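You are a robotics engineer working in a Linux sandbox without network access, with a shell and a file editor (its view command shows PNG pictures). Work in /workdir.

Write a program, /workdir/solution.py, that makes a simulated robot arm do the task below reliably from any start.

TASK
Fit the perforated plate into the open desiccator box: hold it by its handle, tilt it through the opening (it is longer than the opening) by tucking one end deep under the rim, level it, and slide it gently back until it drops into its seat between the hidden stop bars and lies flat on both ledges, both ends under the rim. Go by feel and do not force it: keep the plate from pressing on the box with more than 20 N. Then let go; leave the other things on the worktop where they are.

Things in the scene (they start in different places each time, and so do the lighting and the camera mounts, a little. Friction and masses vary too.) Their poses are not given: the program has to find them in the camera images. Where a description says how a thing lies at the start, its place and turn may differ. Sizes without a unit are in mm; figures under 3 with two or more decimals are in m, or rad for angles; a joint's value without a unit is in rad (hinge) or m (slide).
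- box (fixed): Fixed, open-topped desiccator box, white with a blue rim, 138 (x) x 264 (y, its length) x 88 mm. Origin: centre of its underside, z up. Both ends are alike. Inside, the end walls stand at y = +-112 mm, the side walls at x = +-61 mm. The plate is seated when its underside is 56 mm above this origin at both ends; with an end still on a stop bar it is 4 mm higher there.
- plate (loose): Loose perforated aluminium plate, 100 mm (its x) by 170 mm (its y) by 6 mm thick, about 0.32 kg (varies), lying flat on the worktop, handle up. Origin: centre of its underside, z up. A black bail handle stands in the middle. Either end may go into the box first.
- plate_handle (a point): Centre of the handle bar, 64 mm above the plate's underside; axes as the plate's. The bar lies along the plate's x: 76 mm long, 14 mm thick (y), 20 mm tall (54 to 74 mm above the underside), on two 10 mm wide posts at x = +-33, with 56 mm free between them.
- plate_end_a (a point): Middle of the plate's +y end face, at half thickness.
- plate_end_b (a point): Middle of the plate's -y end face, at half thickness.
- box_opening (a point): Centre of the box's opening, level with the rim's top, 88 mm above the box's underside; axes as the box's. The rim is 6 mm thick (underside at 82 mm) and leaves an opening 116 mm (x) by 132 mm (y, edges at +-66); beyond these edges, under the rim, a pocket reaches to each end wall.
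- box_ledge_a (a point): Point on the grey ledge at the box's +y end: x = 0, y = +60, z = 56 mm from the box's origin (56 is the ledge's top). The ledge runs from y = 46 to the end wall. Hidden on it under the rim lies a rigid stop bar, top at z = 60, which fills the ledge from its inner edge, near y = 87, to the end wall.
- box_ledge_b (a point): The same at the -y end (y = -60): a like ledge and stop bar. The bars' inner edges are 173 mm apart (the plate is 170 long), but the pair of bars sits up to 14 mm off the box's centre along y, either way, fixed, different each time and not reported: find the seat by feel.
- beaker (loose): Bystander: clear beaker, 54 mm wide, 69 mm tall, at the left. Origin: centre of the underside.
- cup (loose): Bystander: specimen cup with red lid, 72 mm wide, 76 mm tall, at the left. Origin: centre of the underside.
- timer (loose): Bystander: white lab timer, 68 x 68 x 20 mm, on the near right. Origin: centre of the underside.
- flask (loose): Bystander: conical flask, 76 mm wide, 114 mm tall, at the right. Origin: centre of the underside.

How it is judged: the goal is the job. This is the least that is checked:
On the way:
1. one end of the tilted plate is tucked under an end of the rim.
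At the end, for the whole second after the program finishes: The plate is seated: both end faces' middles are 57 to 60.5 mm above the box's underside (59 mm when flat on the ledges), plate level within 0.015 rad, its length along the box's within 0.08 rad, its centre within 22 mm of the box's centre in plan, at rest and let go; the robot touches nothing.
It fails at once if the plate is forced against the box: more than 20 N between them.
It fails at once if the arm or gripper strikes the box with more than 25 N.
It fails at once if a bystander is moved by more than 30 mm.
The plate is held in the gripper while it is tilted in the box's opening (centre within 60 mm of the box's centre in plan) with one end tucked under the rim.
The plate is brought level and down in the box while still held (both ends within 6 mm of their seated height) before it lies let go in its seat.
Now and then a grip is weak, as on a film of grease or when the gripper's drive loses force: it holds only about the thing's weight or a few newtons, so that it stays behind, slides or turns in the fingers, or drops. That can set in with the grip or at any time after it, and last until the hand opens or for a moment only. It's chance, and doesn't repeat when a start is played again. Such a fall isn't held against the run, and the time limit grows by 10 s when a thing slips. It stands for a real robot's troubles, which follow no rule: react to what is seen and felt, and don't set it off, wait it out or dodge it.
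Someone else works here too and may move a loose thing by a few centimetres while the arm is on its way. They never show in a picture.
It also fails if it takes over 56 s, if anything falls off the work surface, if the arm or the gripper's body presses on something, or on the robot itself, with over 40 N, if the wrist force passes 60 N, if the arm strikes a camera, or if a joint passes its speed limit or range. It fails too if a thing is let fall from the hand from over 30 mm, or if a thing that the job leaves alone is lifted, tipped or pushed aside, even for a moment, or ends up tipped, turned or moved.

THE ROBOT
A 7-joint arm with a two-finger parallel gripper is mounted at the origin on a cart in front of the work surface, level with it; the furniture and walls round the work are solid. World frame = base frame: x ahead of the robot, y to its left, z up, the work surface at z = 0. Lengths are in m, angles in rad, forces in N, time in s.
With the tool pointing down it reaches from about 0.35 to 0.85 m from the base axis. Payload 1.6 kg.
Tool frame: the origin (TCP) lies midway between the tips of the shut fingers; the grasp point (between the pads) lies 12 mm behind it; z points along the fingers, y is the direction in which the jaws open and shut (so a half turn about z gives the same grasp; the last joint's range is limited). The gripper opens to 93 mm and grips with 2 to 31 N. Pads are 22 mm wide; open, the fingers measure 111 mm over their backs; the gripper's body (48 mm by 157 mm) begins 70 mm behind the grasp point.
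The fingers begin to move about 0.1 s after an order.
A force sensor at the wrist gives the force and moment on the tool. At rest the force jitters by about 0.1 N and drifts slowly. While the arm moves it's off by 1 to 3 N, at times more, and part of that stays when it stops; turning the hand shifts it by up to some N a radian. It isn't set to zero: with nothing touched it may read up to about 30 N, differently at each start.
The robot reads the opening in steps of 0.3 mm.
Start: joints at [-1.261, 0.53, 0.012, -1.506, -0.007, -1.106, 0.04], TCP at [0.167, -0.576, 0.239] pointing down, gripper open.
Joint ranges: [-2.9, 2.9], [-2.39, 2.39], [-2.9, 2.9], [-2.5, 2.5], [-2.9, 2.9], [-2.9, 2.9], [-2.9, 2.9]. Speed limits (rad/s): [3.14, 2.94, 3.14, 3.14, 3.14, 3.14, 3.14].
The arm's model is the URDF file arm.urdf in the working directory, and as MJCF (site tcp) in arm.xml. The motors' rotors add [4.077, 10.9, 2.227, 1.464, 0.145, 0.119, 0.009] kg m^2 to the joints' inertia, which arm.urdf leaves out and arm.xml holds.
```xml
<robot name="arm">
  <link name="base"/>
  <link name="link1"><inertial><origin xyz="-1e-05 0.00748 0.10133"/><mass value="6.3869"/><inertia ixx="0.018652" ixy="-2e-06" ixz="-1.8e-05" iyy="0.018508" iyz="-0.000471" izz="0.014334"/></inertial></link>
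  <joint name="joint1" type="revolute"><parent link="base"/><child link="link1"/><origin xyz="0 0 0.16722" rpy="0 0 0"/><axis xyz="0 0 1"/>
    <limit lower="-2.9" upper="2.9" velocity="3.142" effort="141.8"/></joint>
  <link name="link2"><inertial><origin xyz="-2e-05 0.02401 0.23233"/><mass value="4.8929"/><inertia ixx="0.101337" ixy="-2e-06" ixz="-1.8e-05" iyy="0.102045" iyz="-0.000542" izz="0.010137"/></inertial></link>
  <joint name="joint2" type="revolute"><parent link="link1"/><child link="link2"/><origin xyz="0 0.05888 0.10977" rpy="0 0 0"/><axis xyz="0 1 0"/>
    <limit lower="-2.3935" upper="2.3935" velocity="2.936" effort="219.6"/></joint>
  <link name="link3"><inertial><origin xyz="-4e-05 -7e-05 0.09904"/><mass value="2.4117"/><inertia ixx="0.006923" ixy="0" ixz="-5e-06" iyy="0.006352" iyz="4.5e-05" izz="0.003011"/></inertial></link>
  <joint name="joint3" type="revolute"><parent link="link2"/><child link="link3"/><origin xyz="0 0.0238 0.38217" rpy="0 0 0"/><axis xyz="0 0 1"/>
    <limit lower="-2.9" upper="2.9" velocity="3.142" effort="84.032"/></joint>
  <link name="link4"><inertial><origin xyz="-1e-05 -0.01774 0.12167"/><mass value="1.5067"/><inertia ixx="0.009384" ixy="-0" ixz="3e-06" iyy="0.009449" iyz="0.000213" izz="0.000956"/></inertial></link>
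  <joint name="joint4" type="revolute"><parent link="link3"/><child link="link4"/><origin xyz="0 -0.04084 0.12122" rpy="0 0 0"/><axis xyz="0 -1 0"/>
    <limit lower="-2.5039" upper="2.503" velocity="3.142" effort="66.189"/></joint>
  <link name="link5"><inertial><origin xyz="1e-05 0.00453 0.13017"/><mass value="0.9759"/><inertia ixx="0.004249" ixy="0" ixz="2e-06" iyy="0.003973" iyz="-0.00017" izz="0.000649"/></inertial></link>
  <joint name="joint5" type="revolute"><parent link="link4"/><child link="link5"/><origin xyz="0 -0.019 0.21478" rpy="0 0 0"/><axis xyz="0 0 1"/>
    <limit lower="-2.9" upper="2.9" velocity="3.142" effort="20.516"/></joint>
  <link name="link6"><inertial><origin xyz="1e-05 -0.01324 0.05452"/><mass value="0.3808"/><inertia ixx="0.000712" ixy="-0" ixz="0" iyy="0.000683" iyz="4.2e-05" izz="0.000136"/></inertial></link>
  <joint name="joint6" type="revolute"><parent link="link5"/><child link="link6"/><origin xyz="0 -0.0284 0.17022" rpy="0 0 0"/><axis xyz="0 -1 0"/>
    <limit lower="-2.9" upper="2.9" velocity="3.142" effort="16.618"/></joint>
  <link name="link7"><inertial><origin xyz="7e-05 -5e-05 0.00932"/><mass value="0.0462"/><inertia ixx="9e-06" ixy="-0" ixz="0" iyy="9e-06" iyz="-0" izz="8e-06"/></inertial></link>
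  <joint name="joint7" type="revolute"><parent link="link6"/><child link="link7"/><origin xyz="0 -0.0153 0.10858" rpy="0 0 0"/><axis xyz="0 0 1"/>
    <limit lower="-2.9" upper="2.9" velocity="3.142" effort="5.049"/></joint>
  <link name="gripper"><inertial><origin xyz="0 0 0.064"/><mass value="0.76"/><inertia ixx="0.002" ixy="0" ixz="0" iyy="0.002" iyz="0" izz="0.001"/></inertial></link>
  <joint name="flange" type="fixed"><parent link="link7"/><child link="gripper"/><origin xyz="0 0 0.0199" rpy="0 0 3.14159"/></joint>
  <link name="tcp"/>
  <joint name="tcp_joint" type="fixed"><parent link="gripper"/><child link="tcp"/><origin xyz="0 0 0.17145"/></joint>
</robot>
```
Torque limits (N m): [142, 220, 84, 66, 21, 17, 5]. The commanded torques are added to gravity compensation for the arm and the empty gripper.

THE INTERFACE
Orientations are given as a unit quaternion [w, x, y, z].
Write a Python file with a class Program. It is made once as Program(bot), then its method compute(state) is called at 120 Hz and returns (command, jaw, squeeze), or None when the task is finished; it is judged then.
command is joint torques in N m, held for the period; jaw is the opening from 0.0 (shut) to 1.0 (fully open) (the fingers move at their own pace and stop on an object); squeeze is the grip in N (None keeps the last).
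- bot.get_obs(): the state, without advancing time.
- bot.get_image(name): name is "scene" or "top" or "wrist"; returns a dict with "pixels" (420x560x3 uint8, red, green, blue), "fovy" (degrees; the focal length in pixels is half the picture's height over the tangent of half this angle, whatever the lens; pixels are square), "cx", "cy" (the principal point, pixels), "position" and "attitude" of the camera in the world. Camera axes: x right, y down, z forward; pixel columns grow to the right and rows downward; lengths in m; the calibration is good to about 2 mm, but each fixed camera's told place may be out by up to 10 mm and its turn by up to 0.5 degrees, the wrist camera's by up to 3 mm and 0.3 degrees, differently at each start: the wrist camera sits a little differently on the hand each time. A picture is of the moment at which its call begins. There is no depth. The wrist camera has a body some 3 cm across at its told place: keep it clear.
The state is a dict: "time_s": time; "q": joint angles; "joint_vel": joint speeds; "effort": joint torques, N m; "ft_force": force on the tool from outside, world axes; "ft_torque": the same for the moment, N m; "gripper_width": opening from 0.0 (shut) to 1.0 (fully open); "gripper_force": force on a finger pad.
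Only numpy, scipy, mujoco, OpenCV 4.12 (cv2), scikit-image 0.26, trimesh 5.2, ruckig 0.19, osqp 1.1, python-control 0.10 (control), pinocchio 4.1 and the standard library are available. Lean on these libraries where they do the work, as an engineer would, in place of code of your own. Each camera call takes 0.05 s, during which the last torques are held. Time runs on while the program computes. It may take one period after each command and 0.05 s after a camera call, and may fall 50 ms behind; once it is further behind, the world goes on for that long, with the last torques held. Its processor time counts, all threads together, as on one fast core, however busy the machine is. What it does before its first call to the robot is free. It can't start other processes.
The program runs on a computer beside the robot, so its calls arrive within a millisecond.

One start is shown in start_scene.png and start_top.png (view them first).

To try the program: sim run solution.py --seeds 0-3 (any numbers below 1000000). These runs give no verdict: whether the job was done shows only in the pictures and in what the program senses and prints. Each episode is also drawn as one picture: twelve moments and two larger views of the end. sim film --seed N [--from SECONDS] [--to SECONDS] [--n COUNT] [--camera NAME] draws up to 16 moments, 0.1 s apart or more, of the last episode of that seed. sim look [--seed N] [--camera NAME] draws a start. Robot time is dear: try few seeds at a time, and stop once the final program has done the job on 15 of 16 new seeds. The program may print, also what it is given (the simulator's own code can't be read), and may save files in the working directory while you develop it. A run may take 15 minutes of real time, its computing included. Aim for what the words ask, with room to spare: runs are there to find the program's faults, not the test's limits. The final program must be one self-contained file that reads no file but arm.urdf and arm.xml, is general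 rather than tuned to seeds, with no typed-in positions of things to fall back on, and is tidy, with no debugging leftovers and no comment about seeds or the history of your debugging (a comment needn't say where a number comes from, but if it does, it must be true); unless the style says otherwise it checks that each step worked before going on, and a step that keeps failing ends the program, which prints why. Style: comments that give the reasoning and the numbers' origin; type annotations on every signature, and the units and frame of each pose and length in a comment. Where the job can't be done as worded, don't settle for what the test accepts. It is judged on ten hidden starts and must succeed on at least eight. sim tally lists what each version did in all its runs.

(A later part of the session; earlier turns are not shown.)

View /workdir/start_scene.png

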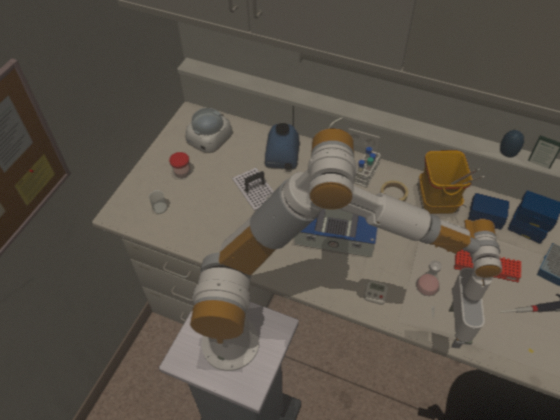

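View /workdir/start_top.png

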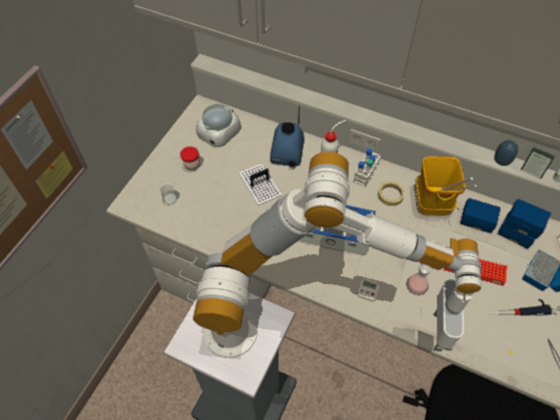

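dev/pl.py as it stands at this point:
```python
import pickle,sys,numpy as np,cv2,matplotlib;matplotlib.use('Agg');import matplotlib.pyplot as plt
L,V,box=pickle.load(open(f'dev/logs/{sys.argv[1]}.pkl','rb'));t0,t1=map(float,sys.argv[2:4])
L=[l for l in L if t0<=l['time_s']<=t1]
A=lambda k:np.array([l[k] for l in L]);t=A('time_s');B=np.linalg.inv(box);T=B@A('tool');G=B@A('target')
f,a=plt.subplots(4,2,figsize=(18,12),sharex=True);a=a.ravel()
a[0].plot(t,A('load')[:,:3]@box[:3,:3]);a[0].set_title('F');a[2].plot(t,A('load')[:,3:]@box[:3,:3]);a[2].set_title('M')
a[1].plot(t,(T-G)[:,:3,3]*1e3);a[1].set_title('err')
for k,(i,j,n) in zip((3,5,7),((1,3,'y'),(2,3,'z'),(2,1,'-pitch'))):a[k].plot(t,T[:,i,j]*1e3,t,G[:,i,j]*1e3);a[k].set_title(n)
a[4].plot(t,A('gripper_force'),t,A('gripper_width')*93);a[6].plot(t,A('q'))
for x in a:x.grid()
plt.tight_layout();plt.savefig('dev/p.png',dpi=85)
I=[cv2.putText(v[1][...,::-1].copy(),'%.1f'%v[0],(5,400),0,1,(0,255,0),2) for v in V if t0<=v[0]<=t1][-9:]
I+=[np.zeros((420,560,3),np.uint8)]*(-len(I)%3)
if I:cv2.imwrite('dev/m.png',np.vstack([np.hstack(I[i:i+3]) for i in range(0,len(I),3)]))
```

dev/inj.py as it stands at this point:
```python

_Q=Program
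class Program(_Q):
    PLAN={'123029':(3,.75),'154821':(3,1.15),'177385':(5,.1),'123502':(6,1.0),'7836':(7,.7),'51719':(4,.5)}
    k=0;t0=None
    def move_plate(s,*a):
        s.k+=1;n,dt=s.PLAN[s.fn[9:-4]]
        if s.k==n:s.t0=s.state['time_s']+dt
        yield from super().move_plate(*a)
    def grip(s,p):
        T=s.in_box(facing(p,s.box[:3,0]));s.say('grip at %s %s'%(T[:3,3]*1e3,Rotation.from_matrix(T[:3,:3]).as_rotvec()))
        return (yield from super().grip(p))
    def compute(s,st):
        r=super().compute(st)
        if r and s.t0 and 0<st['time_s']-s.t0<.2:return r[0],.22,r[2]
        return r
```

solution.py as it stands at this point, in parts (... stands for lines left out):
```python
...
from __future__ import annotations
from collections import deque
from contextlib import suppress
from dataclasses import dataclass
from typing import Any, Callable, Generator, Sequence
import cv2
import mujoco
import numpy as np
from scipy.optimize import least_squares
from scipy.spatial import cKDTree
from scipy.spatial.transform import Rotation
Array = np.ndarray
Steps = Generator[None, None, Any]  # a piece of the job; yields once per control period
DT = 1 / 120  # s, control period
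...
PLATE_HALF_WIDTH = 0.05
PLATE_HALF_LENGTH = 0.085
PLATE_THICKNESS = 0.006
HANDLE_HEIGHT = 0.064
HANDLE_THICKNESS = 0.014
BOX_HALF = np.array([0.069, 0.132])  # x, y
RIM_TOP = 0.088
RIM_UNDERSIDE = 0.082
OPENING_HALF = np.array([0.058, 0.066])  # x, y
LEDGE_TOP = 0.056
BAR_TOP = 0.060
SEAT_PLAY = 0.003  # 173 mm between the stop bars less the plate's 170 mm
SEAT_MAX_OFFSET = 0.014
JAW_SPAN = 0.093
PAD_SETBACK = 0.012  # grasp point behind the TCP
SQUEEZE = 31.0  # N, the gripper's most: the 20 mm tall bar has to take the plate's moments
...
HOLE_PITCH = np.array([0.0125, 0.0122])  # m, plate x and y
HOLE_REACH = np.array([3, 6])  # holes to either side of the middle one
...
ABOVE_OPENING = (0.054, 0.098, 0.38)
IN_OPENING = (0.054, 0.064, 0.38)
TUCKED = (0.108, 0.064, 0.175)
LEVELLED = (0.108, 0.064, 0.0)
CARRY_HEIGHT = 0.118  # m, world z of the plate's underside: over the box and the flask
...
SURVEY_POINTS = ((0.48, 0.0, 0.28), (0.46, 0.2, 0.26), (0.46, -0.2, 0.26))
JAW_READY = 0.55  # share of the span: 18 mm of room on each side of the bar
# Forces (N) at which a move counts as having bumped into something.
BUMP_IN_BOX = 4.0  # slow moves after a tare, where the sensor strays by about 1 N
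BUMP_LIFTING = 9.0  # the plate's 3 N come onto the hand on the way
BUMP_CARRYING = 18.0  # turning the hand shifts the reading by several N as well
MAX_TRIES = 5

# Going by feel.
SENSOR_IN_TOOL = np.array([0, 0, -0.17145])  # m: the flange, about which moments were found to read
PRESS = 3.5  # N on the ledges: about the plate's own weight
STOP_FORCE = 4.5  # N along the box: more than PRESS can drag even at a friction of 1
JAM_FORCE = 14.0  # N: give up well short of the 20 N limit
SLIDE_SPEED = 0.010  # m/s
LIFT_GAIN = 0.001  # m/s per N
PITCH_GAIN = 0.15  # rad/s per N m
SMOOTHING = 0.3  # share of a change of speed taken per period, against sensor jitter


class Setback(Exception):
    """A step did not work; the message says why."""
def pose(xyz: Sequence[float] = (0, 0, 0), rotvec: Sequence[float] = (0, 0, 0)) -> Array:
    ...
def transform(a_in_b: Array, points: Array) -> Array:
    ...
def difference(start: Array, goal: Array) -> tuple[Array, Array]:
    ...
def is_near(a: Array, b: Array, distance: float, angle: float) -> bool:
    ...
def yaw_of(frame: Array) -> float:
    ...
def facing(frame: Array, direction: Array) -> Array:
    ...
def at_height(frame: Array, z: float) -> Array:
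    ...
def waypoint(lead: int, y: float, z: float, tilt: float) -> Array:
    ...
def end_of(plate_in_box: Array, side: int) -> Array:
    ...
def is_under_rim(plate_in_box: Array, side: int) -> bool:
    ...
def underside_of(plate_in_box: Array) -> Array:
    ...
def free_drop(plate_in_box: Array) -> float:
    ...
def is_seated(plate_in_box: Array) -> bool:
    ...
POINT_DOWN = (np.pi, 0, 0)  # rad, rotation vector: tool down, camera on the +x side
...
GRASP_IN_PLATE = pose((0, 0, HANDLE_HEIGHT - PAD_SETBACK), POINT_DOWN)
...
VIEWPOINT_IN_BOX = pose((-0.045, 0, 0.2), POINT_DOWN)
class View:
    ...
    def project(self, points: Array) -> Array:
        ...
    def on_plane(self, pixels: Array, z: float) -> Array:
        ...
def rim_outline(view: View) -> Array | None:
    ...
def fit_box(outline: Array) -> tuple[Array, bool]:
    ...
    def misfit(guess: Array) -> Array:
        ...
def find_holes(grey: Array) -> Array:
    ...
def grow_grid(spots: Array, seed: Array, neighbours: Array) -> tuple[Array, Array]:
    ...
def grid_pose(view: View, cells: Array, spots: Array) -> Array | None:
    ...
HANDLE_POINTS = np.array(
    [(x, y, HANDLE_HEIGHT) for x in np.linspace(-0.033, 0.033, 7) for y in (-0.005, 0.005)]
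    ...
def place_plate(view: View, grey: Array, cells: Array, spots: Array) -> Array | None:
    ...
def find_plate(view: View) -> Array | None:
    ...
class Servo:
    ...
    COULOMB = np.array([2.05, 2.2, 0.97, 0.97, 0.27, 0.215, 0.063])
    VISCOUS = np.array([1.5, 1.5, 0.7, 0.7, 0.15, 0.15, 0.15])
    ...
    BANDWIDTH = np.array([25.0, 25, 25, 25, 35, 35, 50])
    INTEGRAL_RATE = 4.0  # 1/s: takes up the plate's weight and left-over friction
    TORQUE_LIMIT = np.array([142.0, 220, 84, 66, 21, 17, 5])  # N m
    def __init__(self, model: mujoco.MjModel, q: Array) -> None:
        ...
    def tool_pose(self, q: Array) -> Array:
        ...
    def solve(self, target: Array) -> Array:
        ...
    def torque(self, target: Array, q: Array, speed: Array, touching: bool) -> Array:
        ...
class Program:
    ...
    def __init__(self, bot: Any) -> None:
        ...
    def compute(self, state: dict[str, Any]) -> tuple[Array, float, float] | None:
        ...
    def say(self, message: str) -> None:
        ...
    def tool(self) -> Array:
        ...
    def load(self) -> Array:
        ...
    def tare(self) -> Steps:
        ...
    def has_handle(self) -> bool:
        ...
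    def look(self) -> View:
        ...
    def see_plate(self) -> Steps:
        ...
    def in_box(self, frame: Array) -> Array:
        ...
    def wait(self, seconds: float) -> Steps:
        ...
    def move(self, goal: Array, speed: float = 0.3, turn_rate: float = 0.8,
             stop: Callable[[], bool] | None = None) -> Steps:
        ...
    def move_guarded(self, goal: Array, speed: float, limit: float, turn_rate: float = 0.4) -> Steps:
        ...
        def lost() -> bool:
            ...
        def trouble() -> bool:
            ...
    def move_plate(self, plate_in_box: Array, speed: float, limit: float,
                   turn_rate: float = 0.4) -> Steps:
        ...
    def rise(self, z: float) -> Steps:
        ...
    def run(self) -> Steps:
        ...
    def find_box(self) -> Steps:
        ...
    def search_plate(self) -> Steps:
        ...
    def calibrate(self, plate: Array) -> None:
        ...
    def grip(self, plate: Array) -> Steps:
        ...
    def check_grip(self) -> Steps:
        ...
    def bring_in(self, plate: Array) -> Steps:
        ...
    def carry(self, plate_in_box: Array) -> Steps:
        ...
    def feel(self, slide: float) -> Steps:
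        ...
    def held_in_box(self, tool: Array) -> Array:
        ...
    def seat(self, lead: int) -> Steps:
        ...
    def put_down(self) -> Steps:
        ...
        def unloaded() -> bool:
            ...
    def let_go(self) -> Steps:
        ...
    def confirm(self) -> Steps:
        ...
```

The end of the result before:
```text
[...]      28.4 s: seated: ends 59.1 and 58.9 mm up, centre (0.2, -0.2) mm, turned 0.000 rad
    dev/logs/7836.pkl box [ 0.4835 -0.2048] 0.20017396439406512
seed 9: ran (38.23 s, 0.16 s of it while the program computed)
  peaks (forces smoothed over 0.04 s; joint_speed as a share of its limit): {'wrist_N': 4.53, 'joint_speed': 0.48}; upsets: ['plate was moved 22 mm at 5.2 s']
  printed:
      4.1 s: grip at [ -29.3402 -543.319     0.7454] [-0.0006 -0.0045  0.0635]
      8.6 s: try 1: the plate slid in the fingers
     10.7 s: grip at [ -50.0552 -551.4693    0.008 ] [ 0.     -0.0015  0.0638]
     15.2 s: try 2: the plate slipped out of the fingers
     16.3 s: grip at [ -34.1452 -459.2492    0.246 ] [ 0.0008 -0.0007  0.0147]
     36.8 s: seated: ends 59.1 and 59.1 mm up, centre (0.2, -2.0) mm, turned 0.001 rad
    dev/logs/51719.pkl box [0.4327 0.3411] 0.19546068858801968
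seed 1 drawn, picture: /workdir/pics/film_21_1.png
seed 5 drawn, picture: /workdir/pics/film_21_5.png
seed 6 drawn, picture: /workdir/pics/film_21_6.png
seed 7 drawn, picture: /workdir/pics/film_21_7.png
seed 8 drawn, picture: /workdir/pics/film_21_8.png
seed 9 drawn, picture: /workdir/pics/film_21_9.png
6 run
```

```bash
cd /workdir; python dev/pl.py 51719 6.5 13; cp dev/p.png dev/p1.png; python dev/pl.py 7836 17 24
```

View /workdir/dev/p.png

View /workdir/dev/p1.png

```bash
cd /workdir; sed -n '/^class Program/,$p' solution.py
```

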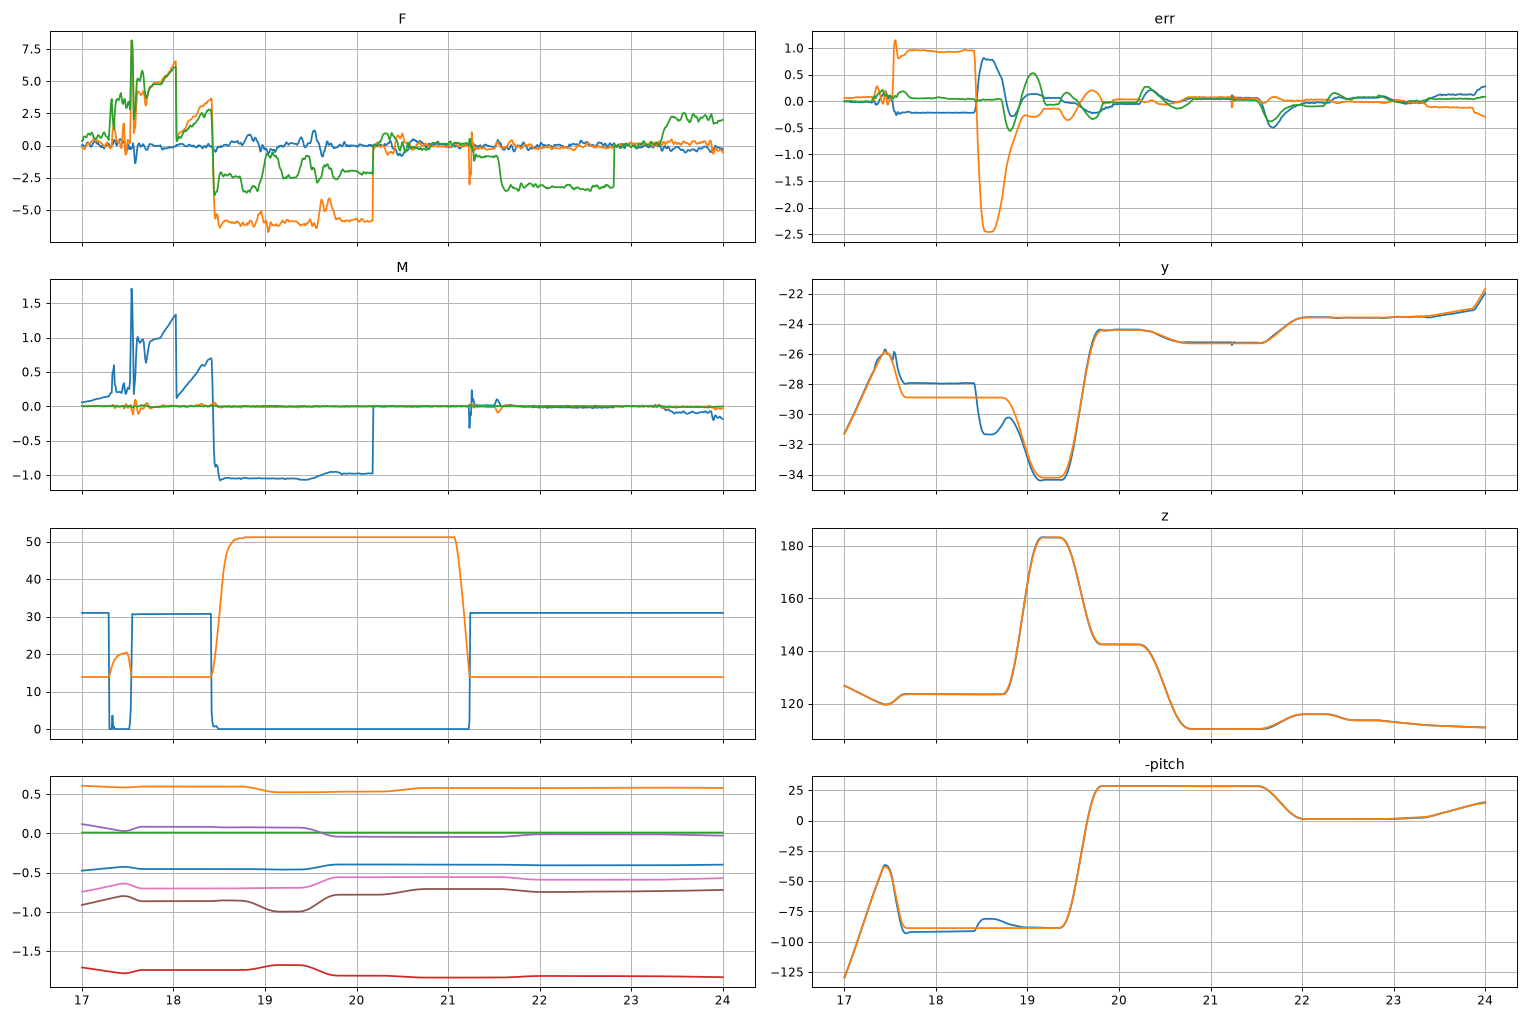

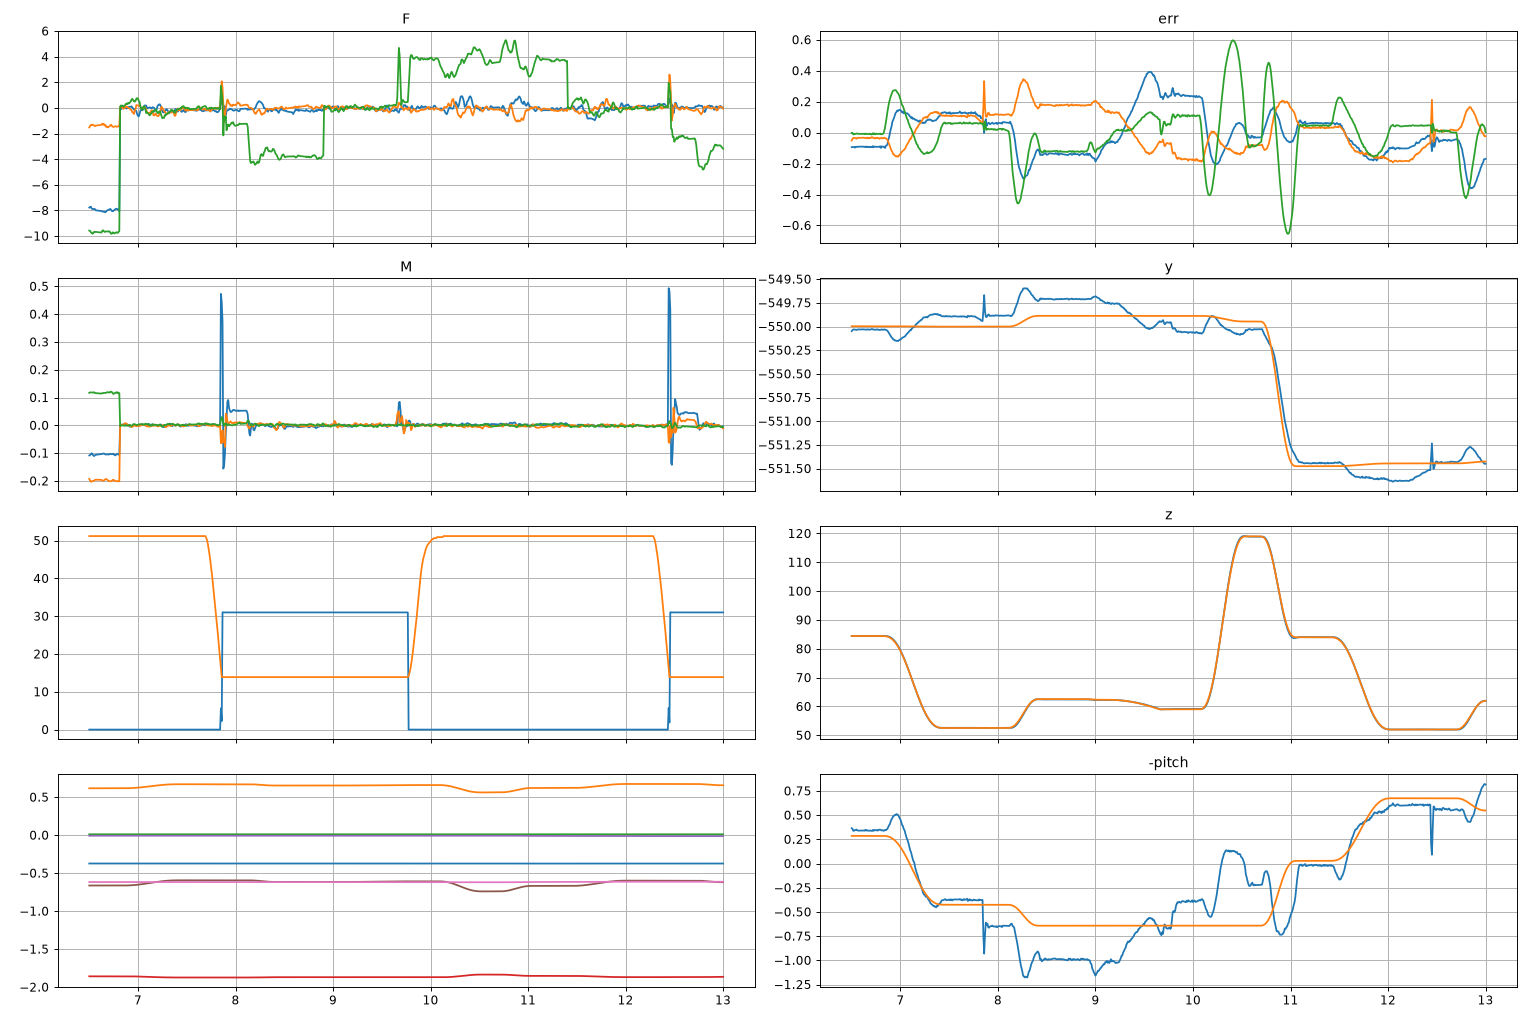

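```text
class Program:
    """Runs the job as a generator that is advanced once per control period."""

    def __init__(self, bot: Any) -> None:
        cv2.setNumThreads(1)
        model = mujoco.MjModel.from_xml_path("arm.xml")
        self.bot = bot
        self.state = bot.get_obs()
        self.servo = Servo(model, self.state["q"])
        self.target = self.tool()  # commanded world pose of the tool
        self.jaw = JAW_READY
        self.readings: deque[Array] = deque(maxlen=18)  # force and moment, world axes
        self.zero = np.zeros(6)  # their reading at the last tare
        self.mount_fix: Array | None = None  # tool frame: told camera pose to true one
        self.box = np.eye(4)  # world pose, set by find_box
        self.plate_in_tool: Array | None = None  # set while the plate is held
        self.touching = False  # the held plate rests on something
        self.glide = np.zeros(3)  # by feel: speed along the box, up (m/s) and in pitch (rad/s)
        self.job = self.run()

    def compute(self, state: dict[str, Any]) -> tuple[Array, float, float] | None:
        """One period: joint torques (N m), jaw opening (0 to 1) and squeeze (N)."""
        self.state = state
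        self.readings.append(np.r_[state["ft_force"], state["ft_torque"]])
        try:
            next(self.job)
        except StopIteration:
            return None
        torque = self.servo.torque(self.target, self.state["q"], self.state["joint_vel"],
                                   self.touching)
        return torque, self.jaw, SQUEEZE

    def say(self, message: str) -> None:
        """Print a message with the time."""
        print(f"{self.state['time_s']:5.1f} s: {message}")

    # Sensing

    def tool(self) -> Array:
        """Measured world pose of the tool."""
        return self.servo.tool_pose(self.state["q"])

    def load(self) -> Array:
        """Force (N) and moment (N m) since the tare, world axes, over the last 25 ms."""
        return np.mean(list(self.readings)[-3:], axis=0) - self.zero

    def tare(self) -> Steps:
        """Zero the force sensor at rest; every move and turn shifts it."""
        yield from self.wait(0.2)
        self.zero = np.mean(self.readings, axis=0)

    def has_handle(self) -> bool:
        """Whether the jaws stand at about the bar's thickness (wider if it has turned)."""
        return -0.004 < self.state["gripper_width"] * JAW_SPAN - HANDLE_THICKNESS < 0.011

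    def look(self) -> View:
        """Take a wrist picture. Only at rest: the torques are held meanwhile."""
        tool = self.tool()
        image = self.bot.get_image("wrist")
        self.state = self.bot.get_obs()
        turn = Rotation.from_quat(image["attitude"], scalar_first=True).as_rotvec()
        camera = pose(image["position"], turn)
        if self.mount_fix is not None:
            camera = tool @ self.mount_fix @ np.linalg.inv(tool) @ camera
        focal = len(image["pixels"]) / 2 / np.tan(np.radians(image["fovy"]) / 2)
        lens = np.array([[focal, 0, image["cx"]], [0, focal, image["cy"]], [0, 0, 1]])
        return View(image["pixels"], lens, camera)

    def see_plate(self) -> Steps:
        """Returns the plate's world pose as seen from where the hand is."""
        for _ in range(2):
            yield from self.wait(0.08)
            plate = find_plate(self.look())
            if plate is not None:
                return facing(plate, self.target[:3, 0])
        raise Setback("the plate is not in view")

    def in_box(self, frame: Array) -> Array:
        """A world pose expressed in the box frame."""
        return np.linalg.inv(self.box) @ frame

    # Moving

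    def wait(self, seconds: float) -> Steps:
        """Hold the pose."""
        for _ in range(round(seconds / DT)):
            yield

    def move(self, goal: Array, speed: float = 0.3, turn_rate: float = 0.8,
             stop: Callable[[], bool] | None = None) -> Steps:
        """Minimum-jerk straight move to a world pose; returns whether it got there.

        speed (m/s) and turn_rate (rad/s) are means; the peaks are 1.9 times as high.
        Once `stop` is true the tool brakes along the path, in 0.1 s from 0.2 m/s.
        """
        start = self.target
        shift, turn = difference(start, goal)
        length, angle = np.linalg.norm(shift), np.linalg.norm(turn)
        sweep = length + 0.2 * angle  # m: path of a point 0.2 m from the TCP, at most
        # The root keeps that point's acceleration under 1.5 m/s^2 in short moves.
        duration = max(length / speed, angle / turn_rate, 2 * np.sqrt(sweep), 0.1)
        phase, pace, braking = 0.0, 1.0, 0.0
        while phase < 1 and pace > 0:
            phase = min(1.0, phase + pace * DT / duration)
            share = phase**3 * (10 - 15 * phase + 6 * phase**2)
            self.target = pose(rotvec=share * turn) @ start
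            self.target[:3, 3] = start[:3, 3] + share * shift
            yield
            if not braking and stop is not None and stop():
                speed_now = 30 * (phase * (1 - phase))**2 * sweep / duration
                braking = 2.0 * DT / max(speed_now, 1e-3)
            pace -= braking
        return not braking

    def move_guarded(self, goal: Array, speed: float, limit: float, turn_rate: float = 0.4) -> Steps:
        """Move as in `move`; a force over the limit (N) or losing the plate is a setback."""
        def lost() -> bool:
            return self.plate_in_tool is not None and not self.has_handle()

        def trouble() -> bool:
            return lost() or np.linalg.norm(self.load()[:3]) > limit

        start = self.target
        if (yield from self.move(goal, speed, turn_rate, trouble)):
            return
        if lost():
            raise Setback("the plate slipped out of the fingers")
        # Take the load off: go about 5 mm back the way the hand came.
        shift, turn = difference(self.target, start)
        share = 0.005 / max(np.linalg.norm(shift), 0.005)
        back = pose(rotvec=share * turn) @ self.target
        back[:3, 3] = self.target[:3, 3] + share * shift
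        yield from self.move(back)
        raise Setback("bumped into something")

    def move_plate(self, plate_in_box: Array, speed: float, limit: float,
                   turn_rate: float = 0.4) -> Steps:
        """Guarded move of the held plate to a pose in the box frame."""
        goal = self.box @ plate_in_box @ np.linalg.inv(self.plate_in_tool)
        yield from self.move_guarded(goal, speed, limit, turn_rate)

    def rise(self, z: float) -> Steps:
        """Raise the TCP straight up to at least world height z (m)."""
        if self.target[2, 3] < z:
            yield from self.move(at_height(self.target, z))

    # Steps of the job

    def run(self) -> Steps:
        """The whole job, begun again from wherever the plate lies after each setback."""
        try:
            plate = yield from self.find_box()
        except Setback as setback:
            self.say(f"giving up: {setback}")
            return
        for attempt in range(1, MAX_TRIES + 1):
            try:
                if plate is None:
                    plate = yield from self.search_plate()
                plate = yield from self.grip(plate)
                lead = yield from self.bring_in(plate)
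                yield from self.seat(lead)
                yield from self.let_go()
                yield from self.confirm()
                return
            except Setback as setback:
                self.say(f"try {attempt}: {setback}")
                plate = None
                yield from self.put_down()
                yield from self.let_go()
        self.say(f"giving up: the plate is not seated after {MAX_TRIES} tries, for the reasons above")

    def find_box(self) -> Steps:
        """Set the box's pose; returns the plate's world pose if it was seen on the way."""
        for point in SURVEY_POINTS:
            yield from self.move(pose(point, POINT_DOWN), speed=0.35)
            yield from self.wait(0.08)
            view = self.look()
            plate, outline = find_plate(view), rim_outline(view)
            for _ in range(3):
                if outline is None:
                    break
                box, sound = fit_box(outline)
                # The visible part of a box may be wider than long: don't turn far for that.
                trusted = sound or abs(yaw_of(box)) < np.pi / 4
                over = (box if trusted else pose(box[:3, 3])) @ VIEWPOINT_IN_BOX
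                if over[0, 3] > 0.6 or np.linalg.norm(over[:2, 3]) > 0.72:
                    break  # blue clutter at the back, under the cabinets or out of reach
                yield from self.move(over)
                yield from self.wait(0.1)
                outline = rim_outline(self.look())
                if outline is not None:
                    self.box, sound = fit_box(outline)
                    # Seen with the hand turned as it will be in the box, the camera's
                    # mounting error is the same for box and held plate, and cancels.
                    if sound and is_near(self.target, self.box @ VIEWPOINT_IN_BOX, 0.02, 0.1):
                        return plate
        raise Setback("the box was not found")

    def search_plate(self) -> Steps:
        """Returns the plate's world pose, looking from here first and then from afar."""
        for point in (None, *SURVEY_POINTS):
            if point is not None:
                yield from self.rise(0.2)  # over the handle of a plate lying on the rim
                yield from self.move(pose(point, POINT_DOWN))
            yield from self.wait(0.08)
            plate = find_plate(self.look())
            if plate is not None:
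                return plate
        raise Setback("the plate was not found lying handle up")

    def calibrate(self, plate: Array) -> None:
        """Correct the camera's height and tilt by a plate (world pose) flat on the worktop."""
        flat = pose((*plate[:2, 3], 0), (0, 0, yaw_of(plate)))
        if self.mount_fix is not None or not is_near(plate, flat, 0.008, 0.03):
            return
        tool, then = self.tool(), self.box @ VIEWPOINT_IN_BOX
        self.mount_fix = np.linalg.inv(tool) @ flat @ np.linalg.inv(plate) @ tool
        rim = then @ self.mount_fix @ np.linalg.inv(then) @ at_height(self.box, RIM_TOP)
        self.box = pose((*rim[:2, 3], 0), (0, 0, yaw_of(rim)))

    def grip(self, plate: Array) -> Steps:
        """Grip the plate last seen at this world pose; returns its world pose once held."""
        if plate[2, 2] < np.cos(0.8):
            raise Setback("the plate lies too steeply to be gripped")
        plate = facing(plate, self.box[:3, 0])
        hover = plate @ pose((0, 0, 0.07)) @ GRASP_IN_PLATE
        if not is_near(self.target, hover, 0.03, 0.2):
            if np.linalg.norm(hover[:2, 3] - self.target[:2, 3]) > 0.03:
                yield from self.rise(max(hover[2, 3], CARRY_HEIGHT))
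            yield from self.move(hover)
            plate = yield from self.see_plate()
        # Someone may move the plate: look again with the fingertips 10 mm over the bar.
        for _ in range(4):
            aimed = plate
            yield from self.move(aimed @ pose((0, 0, 0.032)) @ GRASP_IN_PLATE, speed=0.1)
            plate = yield from self.see_plate()
            if is_near(plate, aimed, 0.004, 0.04):
                break
        else:
            raise Setback("the plate does not lie still")
        yield from self.tare()
        aimed = plate
        yield from self.move_guarded(aimed @ GRASP_IN_PLATE, 0.05, BUMP_LIFTING)
        plate = yield from self.see_plate()
        if not is_near(plate, aimed, 0.004, 0.05):
            raise Setback("the plate moved as the hand came down")
        self.calibrate(plate)
        self.jaw = 0.0
        for _ in range(round(1.2 / DT)):
            yield
            if self.has_handle() and self.state["gripper_force"] > 0.8 * SQUEEZE:
                break
        else:
            raise Setback("no firm grip on the handle")
        yield from self.wait(0.1)
        plate = yield from self.see_plate()
        self.plate_in_tool = np.linalg.inv(self.tool()) @ plate
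        return plate

    def check_grip(self) -> Steps:
        """Measure the plate in the hand anew; if it has slid or turned, the grip is weak."""
        plate = yield from self.see_plate()
        before, self.plate_in_tool = self.plate_in_tool, np.linalg.inv(self.tool()) @ plate
        if not is_near(before, self.plate_in_tool, 0.003, 0.05):
            raise Setback("the plate slid in the fingers")
        if self.state["gripper_force"] < 0.5 * SQUEEZE:
            raise Setback("the gripper has lost force")

    def bring_in(self, plate: Array) -> Steps:
        """Take the held plate from its world pose to under the rim; returns the lead end."""
        plate_in_box = self.in_box(plate)
        tucked = [side for side in (1, -1) if is_under_rim(plate_in_box, side)]
        heights = {side: end_of(plate_in_box, side)[2] for side in (1, -1)}  # m, box frame
        if tucked and max(heights.values()) < RIM_UNDERSIDE:
            # It is inside already, its higher end on a stop bar: lift it just clear.
            lead = max(heights, key=heights.get)
            edge = min(lead * end_of(plate_in_box, lead)[1], LEVELLED[0])
            yield from self.move_plate(waypoint(lead, edge, *LEVELLED[1:]), 0.01, BUMP_LIFTING, 0.1)
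            return lead
        way = [(TUCKED, 0.02), (LEVELLED, 0.012)]  # waypoints with their speeds (m/s)
        if tucked:
            # It leans on the rim: lift it onto the way in at the depth it has reached.
            lead = tucked[0]
            edge = min(lead * end_of(plate_in_box, lead)[1], TUCKED[0])
            tilt = np.interp(edge, (IN_OPENING[0], TUCKED[0]), (IN_OPENING[2], TUCKED[2]))
            yield from self.move_plate(waypoint(lead, edge, TUCKED[1], tilt), 0.015, BUMP_LIFTING, 0.15)
        else:
            # Dipping the end further from the base bends the wrist away from straight.
            lead = 1 if self.box[:3, 1] @ self.box[:3, 3] > 0 else -1
            yield from self.carry(plate_in_box)
            way = [(ABOVE_OPENING, 0.1), (IN_OPENING, 0.025)] + way
        for point, speed in way:
            yield from self.check_grip()
            yield from self.tare()
            yield from self.move_plate(waypoint(lead, *point), speed, BUMP_IN_BOX, 0.3)
        return lead

    def carry(self, plate_in_box: Array) -> Steps:
        """Lift the held plate from where it lies and bring it, level, over the opening."""
        # The grip is first checked 10 mm up, where a failing one does no harm.
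        full_lift = max(CARRY_HEIGHT - underside_of(plate_in_box)[:, 2].min(), 0.01)
        for lift, speed in ((0.01, 0.03), (full_lift, 0.12)):
            yield from self.move_plate(pose((0, 0, lift)) @ plate_in_box, speed, BUMP_LIFTING)
            yield from self.check_grip()
        yield from self.move_plate(pose((0, 0, CARRY_HEIGHT)), 0.22, BUMP_CARRYING, 0.7)

    def feel(self, slide: float) -> Steps:
        """One period of resting the plate lightly on what is under it.

        Height and pitch give way (admittance) until PRESS is shared by both ends, while
        the plate slides along the box's y at `slide` (m/s). Returns the force on the
        plate (N, box axes) and the pitching moment about its centre (N m).
        """
        if not self.has_handle():
            raise Setback("the plate slipped out of the fingers")
        axes, load = self.box[:3, :3], self.load()
        if np.linalg.norm(load[:3]) > JAM_FORCE:
            raise Setback("the plate jammed")
        centre = (self.target @ self.plate_in_tool)[:3, 3]  # m, world
        lever = transform(self.target, SENSOR_IN_TOOL) - centre
        force, moment = load[:3] @ axes, (load[3:] + np.cross(lever, load[:3])) @ axes[:, 0]
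        wanted = (slide, LIFT_GAIN * (force[2] - PRESS), np.clip(PITCH_GAIN * moment, -0.04, 0.04))
        self.glide += SMOOTHING * (np.array(wanted) - self.glide)
        along, up, pitch = DT * self.glide
        step = pose(centre + axes @ (0, along, up), pitch * axes[:, 0]) @ pose(-centre)
        self.target = step @ self.target
        yield
        return force, moment

    def held_in_box(self, tool: Array) -> Array:
        """Pose of the held plate in the box frame for a world pose of the tool."""
        return self.in_box(tool @ self.plate_in_tool)

    def seat(self, lead: int) -> Steps:
        """Lay the levelled plate on stop bar and ledge and slide it back until it drops in."""
        yield from self.check_grip()
        low = at_height(self.held_in_box(self.target), BAR_TOP + 0.0015)
        yield from self.move_plate(low, 0.006, BUMP_IN_BOX)
        yield from self.tare()
        self.touching, self.glide = True, np.zeros(3)
        for _ in range(round(3.0 / DT)):
            force, _ = yield from self.feel(0.0)
            if force[2] > PRESS / 2:
                break
        else:
            raise Setback("nothing was felt under the plate")
        # The trailing end has at least 8 mm to go to its stop bar, and must be well
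        # below the bar's top by then, or it would ride over it.
        for _ in range(round(3.0 / DT)):
            yield from self.feel(0.0)
            underside = end_of(self.held_in_box(self.tool()), -lead)[2] - PLATE_THICKNESS / 2
            if underside < (BAR_TOP + LEDGE_TOP) / 2:
                break
        else:
            raise Setback("the trailing end did not come down to its ledge")
        # When it meets that bar, the lead end has just left its own.
        for _ in range(round(6.0 / DT)):
            force, _ = yield from self.feel(-lead * SLIDE_SPEED)
            y = self.held_in_box(self.tool())[1, 3]  # m, box frame
            if lead * force[1] > STOP_FORCE or -lead * y > SEAT_MAX_OFFSET + 2 * SEAT_PLAY:
                break
        if lead * force[1] <= STOP_FORCE:
            raise Setback("the stop bar was not felt")
        middle, settled = y + lead * SEAT_PLAY / 2, 0.0
        for _ in range(round(3.0 / DT)):
            to_go = middle - self.held_in_box(self.target)[1, 3]
            force, moment = yield from self.feel(np.clip(6.0 * to_go, -SLIDE_SPEED, SLIDE_SPEED))
            both_ends = force[2] > PRESS / 2 and abs(moment) < force[2] * PLATE_HALF_LENGTH / 2
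            settled = settled + DT if both_ends and is_seated(self.held_in_box(self.tool())) else 0
            if settled > 0.12:
                break
        if not is_seated(self.in_box((yield from self.see_plate()))):
            raise Setback("the plate did not drop into its seat")

    def put_down(self) -> Steps:
        """If the plate is still in the fingers, lower it until something carries it."""
        if self.plate_in_tool is None or not self.has_handle():
            return

        def unloaded() -> bool:
            return self.load()[2] > 2.5 or not self.has_handle()  # N: most of its weight

        with suppress(Setback):  # unseen, the plate is taken to be where it last was
            plate = yield from self.see_plate()
            self.plate_in_tool = np.linalg.inv(self.tool()) @ plate
        if self.touching:
            return
        # Briskly to 3 mm short of what is below, then slowly until it is felt.
        drop = max(free_drop(self.held_in_box(self.tool())) - 0.003, 0.0)
        near = pose((0, 0, -drop)) @ self.target
        yield from self.tare()
        yield from self.move(near, 0.07, stop=unloaded)
        yield from self.wait(0.05)
        if not unloaded():
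            yield from self.move(pose((0, 0, -0.008)) @ near, 0.006, stop=unloaded)

    def let_go(self) -> Steps:
        """Open the jaws and back the fingers off the handle."""
        self.jaw, self.plate_in_tool = JAW_READY, None
        yield from self.wait(0.4)
        self.touching = False
        yield from self.move(self.target @ pose((0, 0, -0.06)))

    def confirm(self) -> Steps:
        """Check that the released plate lies in its seat."""
        plate_in_box = self.in_box((yield from self.see_plate()))
        if not is_seated(plate_in_box):
            raise Setback("the released plate does not lie in its seat")
        a, b = (1000 * end_of(plate_in_box, side)[2] for side in (1, -1))
        x, y = 1000 * plate_in_box[:2, 3]
        self.say(f"seated: ends {a:.1f} and {b:.1f} mm up, centre ({x:.1f}, {y:.1f}) mm, "
                 f"turned {yaw_of(plate_in_box):.3f} rad")
```

```bash
cd /workdir; python - <<'E'
s=open('solution.py').read()
def rep(a,b):
    global s
    assert s.count(a)==1,a
    s=s.replace(a,b)
rep('''        # Take the load off: go about 5 mm back the way the hand came.
''','''        # Take the load off: go about 5 mm back the way the hand came.
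        self.touching = True
''')
rep('''        if self.touching:
            return
        # Briskly to 3 mm short of what is below, then slowly until it is felt.
        drop = max(free_drop(self.held_in_box(self.tool())) - 0.003, 0.0)
        near = pose((0, 0, -drop)) @ self.target
''','''        drop = free_drop(self.held_in_box(self.tool()))
        if self.touching and drop < 0.01:
            return  # it is against something and as good as down: pressing on could wedge it
        # Briskly to 3 mm short of what is below, then slowly until it is felt.
        near = pose((0, 0, -max(drop - 0.003, 0.0))) @ self.target
''')
rep("# the held plate rests on something","# plate or fingers may be against something rigid")
rep('''        self.calibrate(plate)
        self.jaw = 0.0
''','''        self.calibrate(plate)

    def grip(self) -> Steps:
        """Shut the jaws on the handle; returns the plate's world pose once it is held."""
        self.jaw, self.touching = 0.0, True
''')
rep('''    def grip(self, plate: Array) -> Steps:
        """Grip the plate last seen at this world pose; returns its world pose once held."""
''','''    def reach(self, plate: Array) -> Steps:
        """Put the open jaws round the handle of the plate last seen at this world pose."""
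        def above(seen: Array, height: float) -> Array:
            """World pose of the tool a height (m, plate z) short of gripping."""
            return seen @ pose((0, self.jaw_centre, height)) @ GRASP_IN_PLATE

''')
rep("hover = plate @ pose((0, 0, 0.07)) @ GRASP_IN_PLATE","hover = above(plate, 0.07)")
rep("aimed @ pose((0, 0, 0.032)) @ GRASP_IN_PLATE","above(aimed, 0.032)")
rep("aimed @ GRASP_IN_PLATE","above(aimed, 0.0)")
rep('''        self.plate_in_tool = np.linalg.inv(self.tool()) @ plate
        return plate
''','''        self.plate_in_tool, self.touching = np.linalg.inv(self.tool()) @ plate, False
        # The jaws have centred the bar, so any offset seen is the camera's. Allowing for
        # it keeps a later grip from shoving the plate against the box.
        self.jaw_centre = float(np.clip(np.linalg.inv(self.plate_in_tool)[1, 3], -0.005, 0.005))
        return plate
''')
rep('''                plate = yield from self.grip(plate)
''','''                yield from self.reach(plate)
                plate = yield from self.grip()
''')
rep('''        self.box = np.eye(4)''','''        self.jaw_centre = 0.0  # m, plate y: where the camera sees the jaws meet
        self.box = np.eye(4)''')
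rep('''        yield from self.move(self.target @ pose((0, 0, -0.06)))
''','''        # 60 mm clears the bar well; not past z = 0.23 m (world), for the wall cabinets' sake.
        back = np.clip(0.23 - self.target[2, 3], 0.0, 0.06)
        yield from self.move(self.target @ pose((0, 0, -back)))
''')
rep('''SENSOR_IN_TOOL = np.array([0, 0, -0.17145])  # m: the flange, about which moments were found to read
''','''SENSOR_IN_TOOL = np.array([0, 0, -0.17145])  # m: moments are taken as about the URDF's flange
''')
rep('''LIFT_GAIN = 0.001''','''# Gains chosen on a model of the arm and the contact, which is still stable at twice these.
LIFT_GAIN = 0.001''')
rep('''        """Lay the levelled plate on stop bar and ledge and slide it back until it drops in."""
''','''        """Lower the levelled plate by feel: lead end onto its stop bar, the other to its ledge."""
''')
rep("    def seat(self, lead","    def lay_down(self, lead")
rep('''        # When it meets that bar, the lead end has just left its own.
''','''
    def seat(self, lead: int) -> Steps:
        """Slide the plate back until it drops in between the stop bars, and centre it there."""
        # When the trailing end meets its stop bar, the lead end has just left its own.
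''')
rep('''                yield from self.seat(lead)
''','''                yield from self.lay_down(lead)
                yield from self.seat(lead)
''')
rep("The trailing end has at least 8 mm to go to its stop bar","The trailing end may have only 7 mm to go to its stop bar")
open('solution.py','w').write(s)
E
cat > dev/inj.py <<'E'

_Q=Program
class Program(_Q):
    PLAN={'123029':(3,1.3),'177385':(6,None),'123502':(5,None),'7836':(7,.7)}
    k=0;t0=None
    def move_plate(s,*a):
        s.k+=1;n,dt=s.PLAN[s.fn[9:-4]]
        if s.k==n:
            if dt:s.t0=s.state['time_s']+dt
            else:s.plate_in_tool=s.plate_in_tool@pose((0,0,.012 if n==5 else .0105))
        yield from super().move_plate(*a)
    def reach(s,p):
        T=s.in_box(facing(p,s.box[:3,0]));s.say('grip at %s %s'%(T[:3,3]*1e3,Rotation.from_matrix(T[:3,:3]).as_rotvec()))
        return (yield from super().reach(p))
    def compute(s,st):
        r=super().compute(st)
        if r and s.t0 and 0<st['time_s']-s.t0<.2:return r[0],.22,r[2]
        return r
E
cat solution.py dev/tail.py dev/inj.py > dev/drop_test.py; sim run dev/drop_test.py --seeds 1,6,7,8
```

```text
seed 1: ran (23.1 s, 0.1 s of it while the program computed)
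  peaks (forces smoothed over 0.04 s; joint_speed as a share of its limit): {'wrist_N': 57.91, 'joint_speed': 0.49}
  printed:
      3.4 s: grip at [ -10.8048 -483.215    -0.1935] [ 0.0019 -0.0005  0.2282]
     10.4 s: try 1: the plate slipped out of the fingers
     11.5 s: grip at [-7.7701 21.9203 36.1236] [-0.2839 -0.0028 -0.0364]
     13.7 s: try 2: bumped into something
     14.8 s: grip at [-7.438  21.9982 35.829 ] [-0.2824 -0.0021 -0.0359]
     16.1 s: try 3: bumped into something
     17.1 s: grip at [-7.43   21.9999 35.8464] [-0.2817 -0.0009 -0.0362]
     18.4 s: try 4: bumped into something
     19.5 s: grip at [-7.4135 22.0185 35.8691] [-0.2813 -0.001  -0.0364]
     20.8 s: try 5: bumped into something
     21.7 s: giving up: the plate is not seated after 5 tries, for the reasons above
    dev/logs/123029.pkl box [0.3744 0.2178] 0.3149837697382055
seed 6: ran (29.0 s, 0.12 s of it while the program computed)
  peaks (forces smoothed over 0.04 s; joint_speed as a share of its limit): {'wrist_N': 4.23, 'joint_speed': 0.64}
  printed:
      3.2 s: grip at [-30.2854 388.7674   2.4714] [ 0.0006  0.0019 -0.782 ]
     15.5 s: try 1: bumped into something
     16.6 s: grip at [-0.0259 -8.2507 72.6417] [ 0.2014  0.0002 -0.0006]
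     27.6 s: seated: ends 59.1 and 59.0 mm up, centre (0.1, -11.0) mm, turned -0.001 rad
    dev/logs/177385.pkl box [ 0.5016 -0.2071] -0.0851541514825667
seed 7: ran (35.48 s, 0.14 s of it while the program computed)
  peaks (forces smoothed over 0.04 s; joint_speed as a share of its limit): {'wrist_N': 4.87, 'joint_speed': 0.55}
  printed:
      3.9 s: grip at [ 204.4075 -464.302     0.4167] [-0.0006  0.0014  0.4535]
     15.2 s: try 1: bumped into something
     16.4 s: grip at [  0.2163 -27.575   77.5373] [-0.2588  0.0023 -0.0018]
     34.0 s: seated: ends 59.2 and 59.1 mm up, centre (-0.2, -1.5) mm, turned 0.001 rad
    dev/logs/123502.pkl box [0.406  0.2741] -0.1895350094048648
seed 8: ran (29.32 s, 0.12 s of it while the program computed)
  peaks (forces smoothed over 0.04 s; joint_speed as a share of its limit): {'wrist_N': 4.95, 'joint_speed': 0.71}; upsets: ['plate was moved 16 mm at 4.1 s']
  printed:
      3.2 s: grip at [ 68.6172 279.1356   0.1612] [-0.0015  0.0003 -1.3171]
     17.7 s: try 1: bumped into something
     18.9 s: grip at [ -0.1396 -26.8129  58.5737] [-0.0276 -0.0021  0.0005]
     27.9 s: seated: ends 59.2 and 59.0 mm up, centre (0.2, -0.0) mm, turned 0.000 rad
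    dev/logs/7836.pkl box [ 0.4835 -0.2048] 0.20017396439406512
seed 1 drawn, picture: /workdir/pics/film_25_1.png
seed 6 drawn, picture: /workdir/pics/film_25_6.png
seed 7 drawn, picture: /workdir/pics/film_25_7.png
seed 8 drawn, picture: /workdir/pics/film_25_8.png
4 run
```

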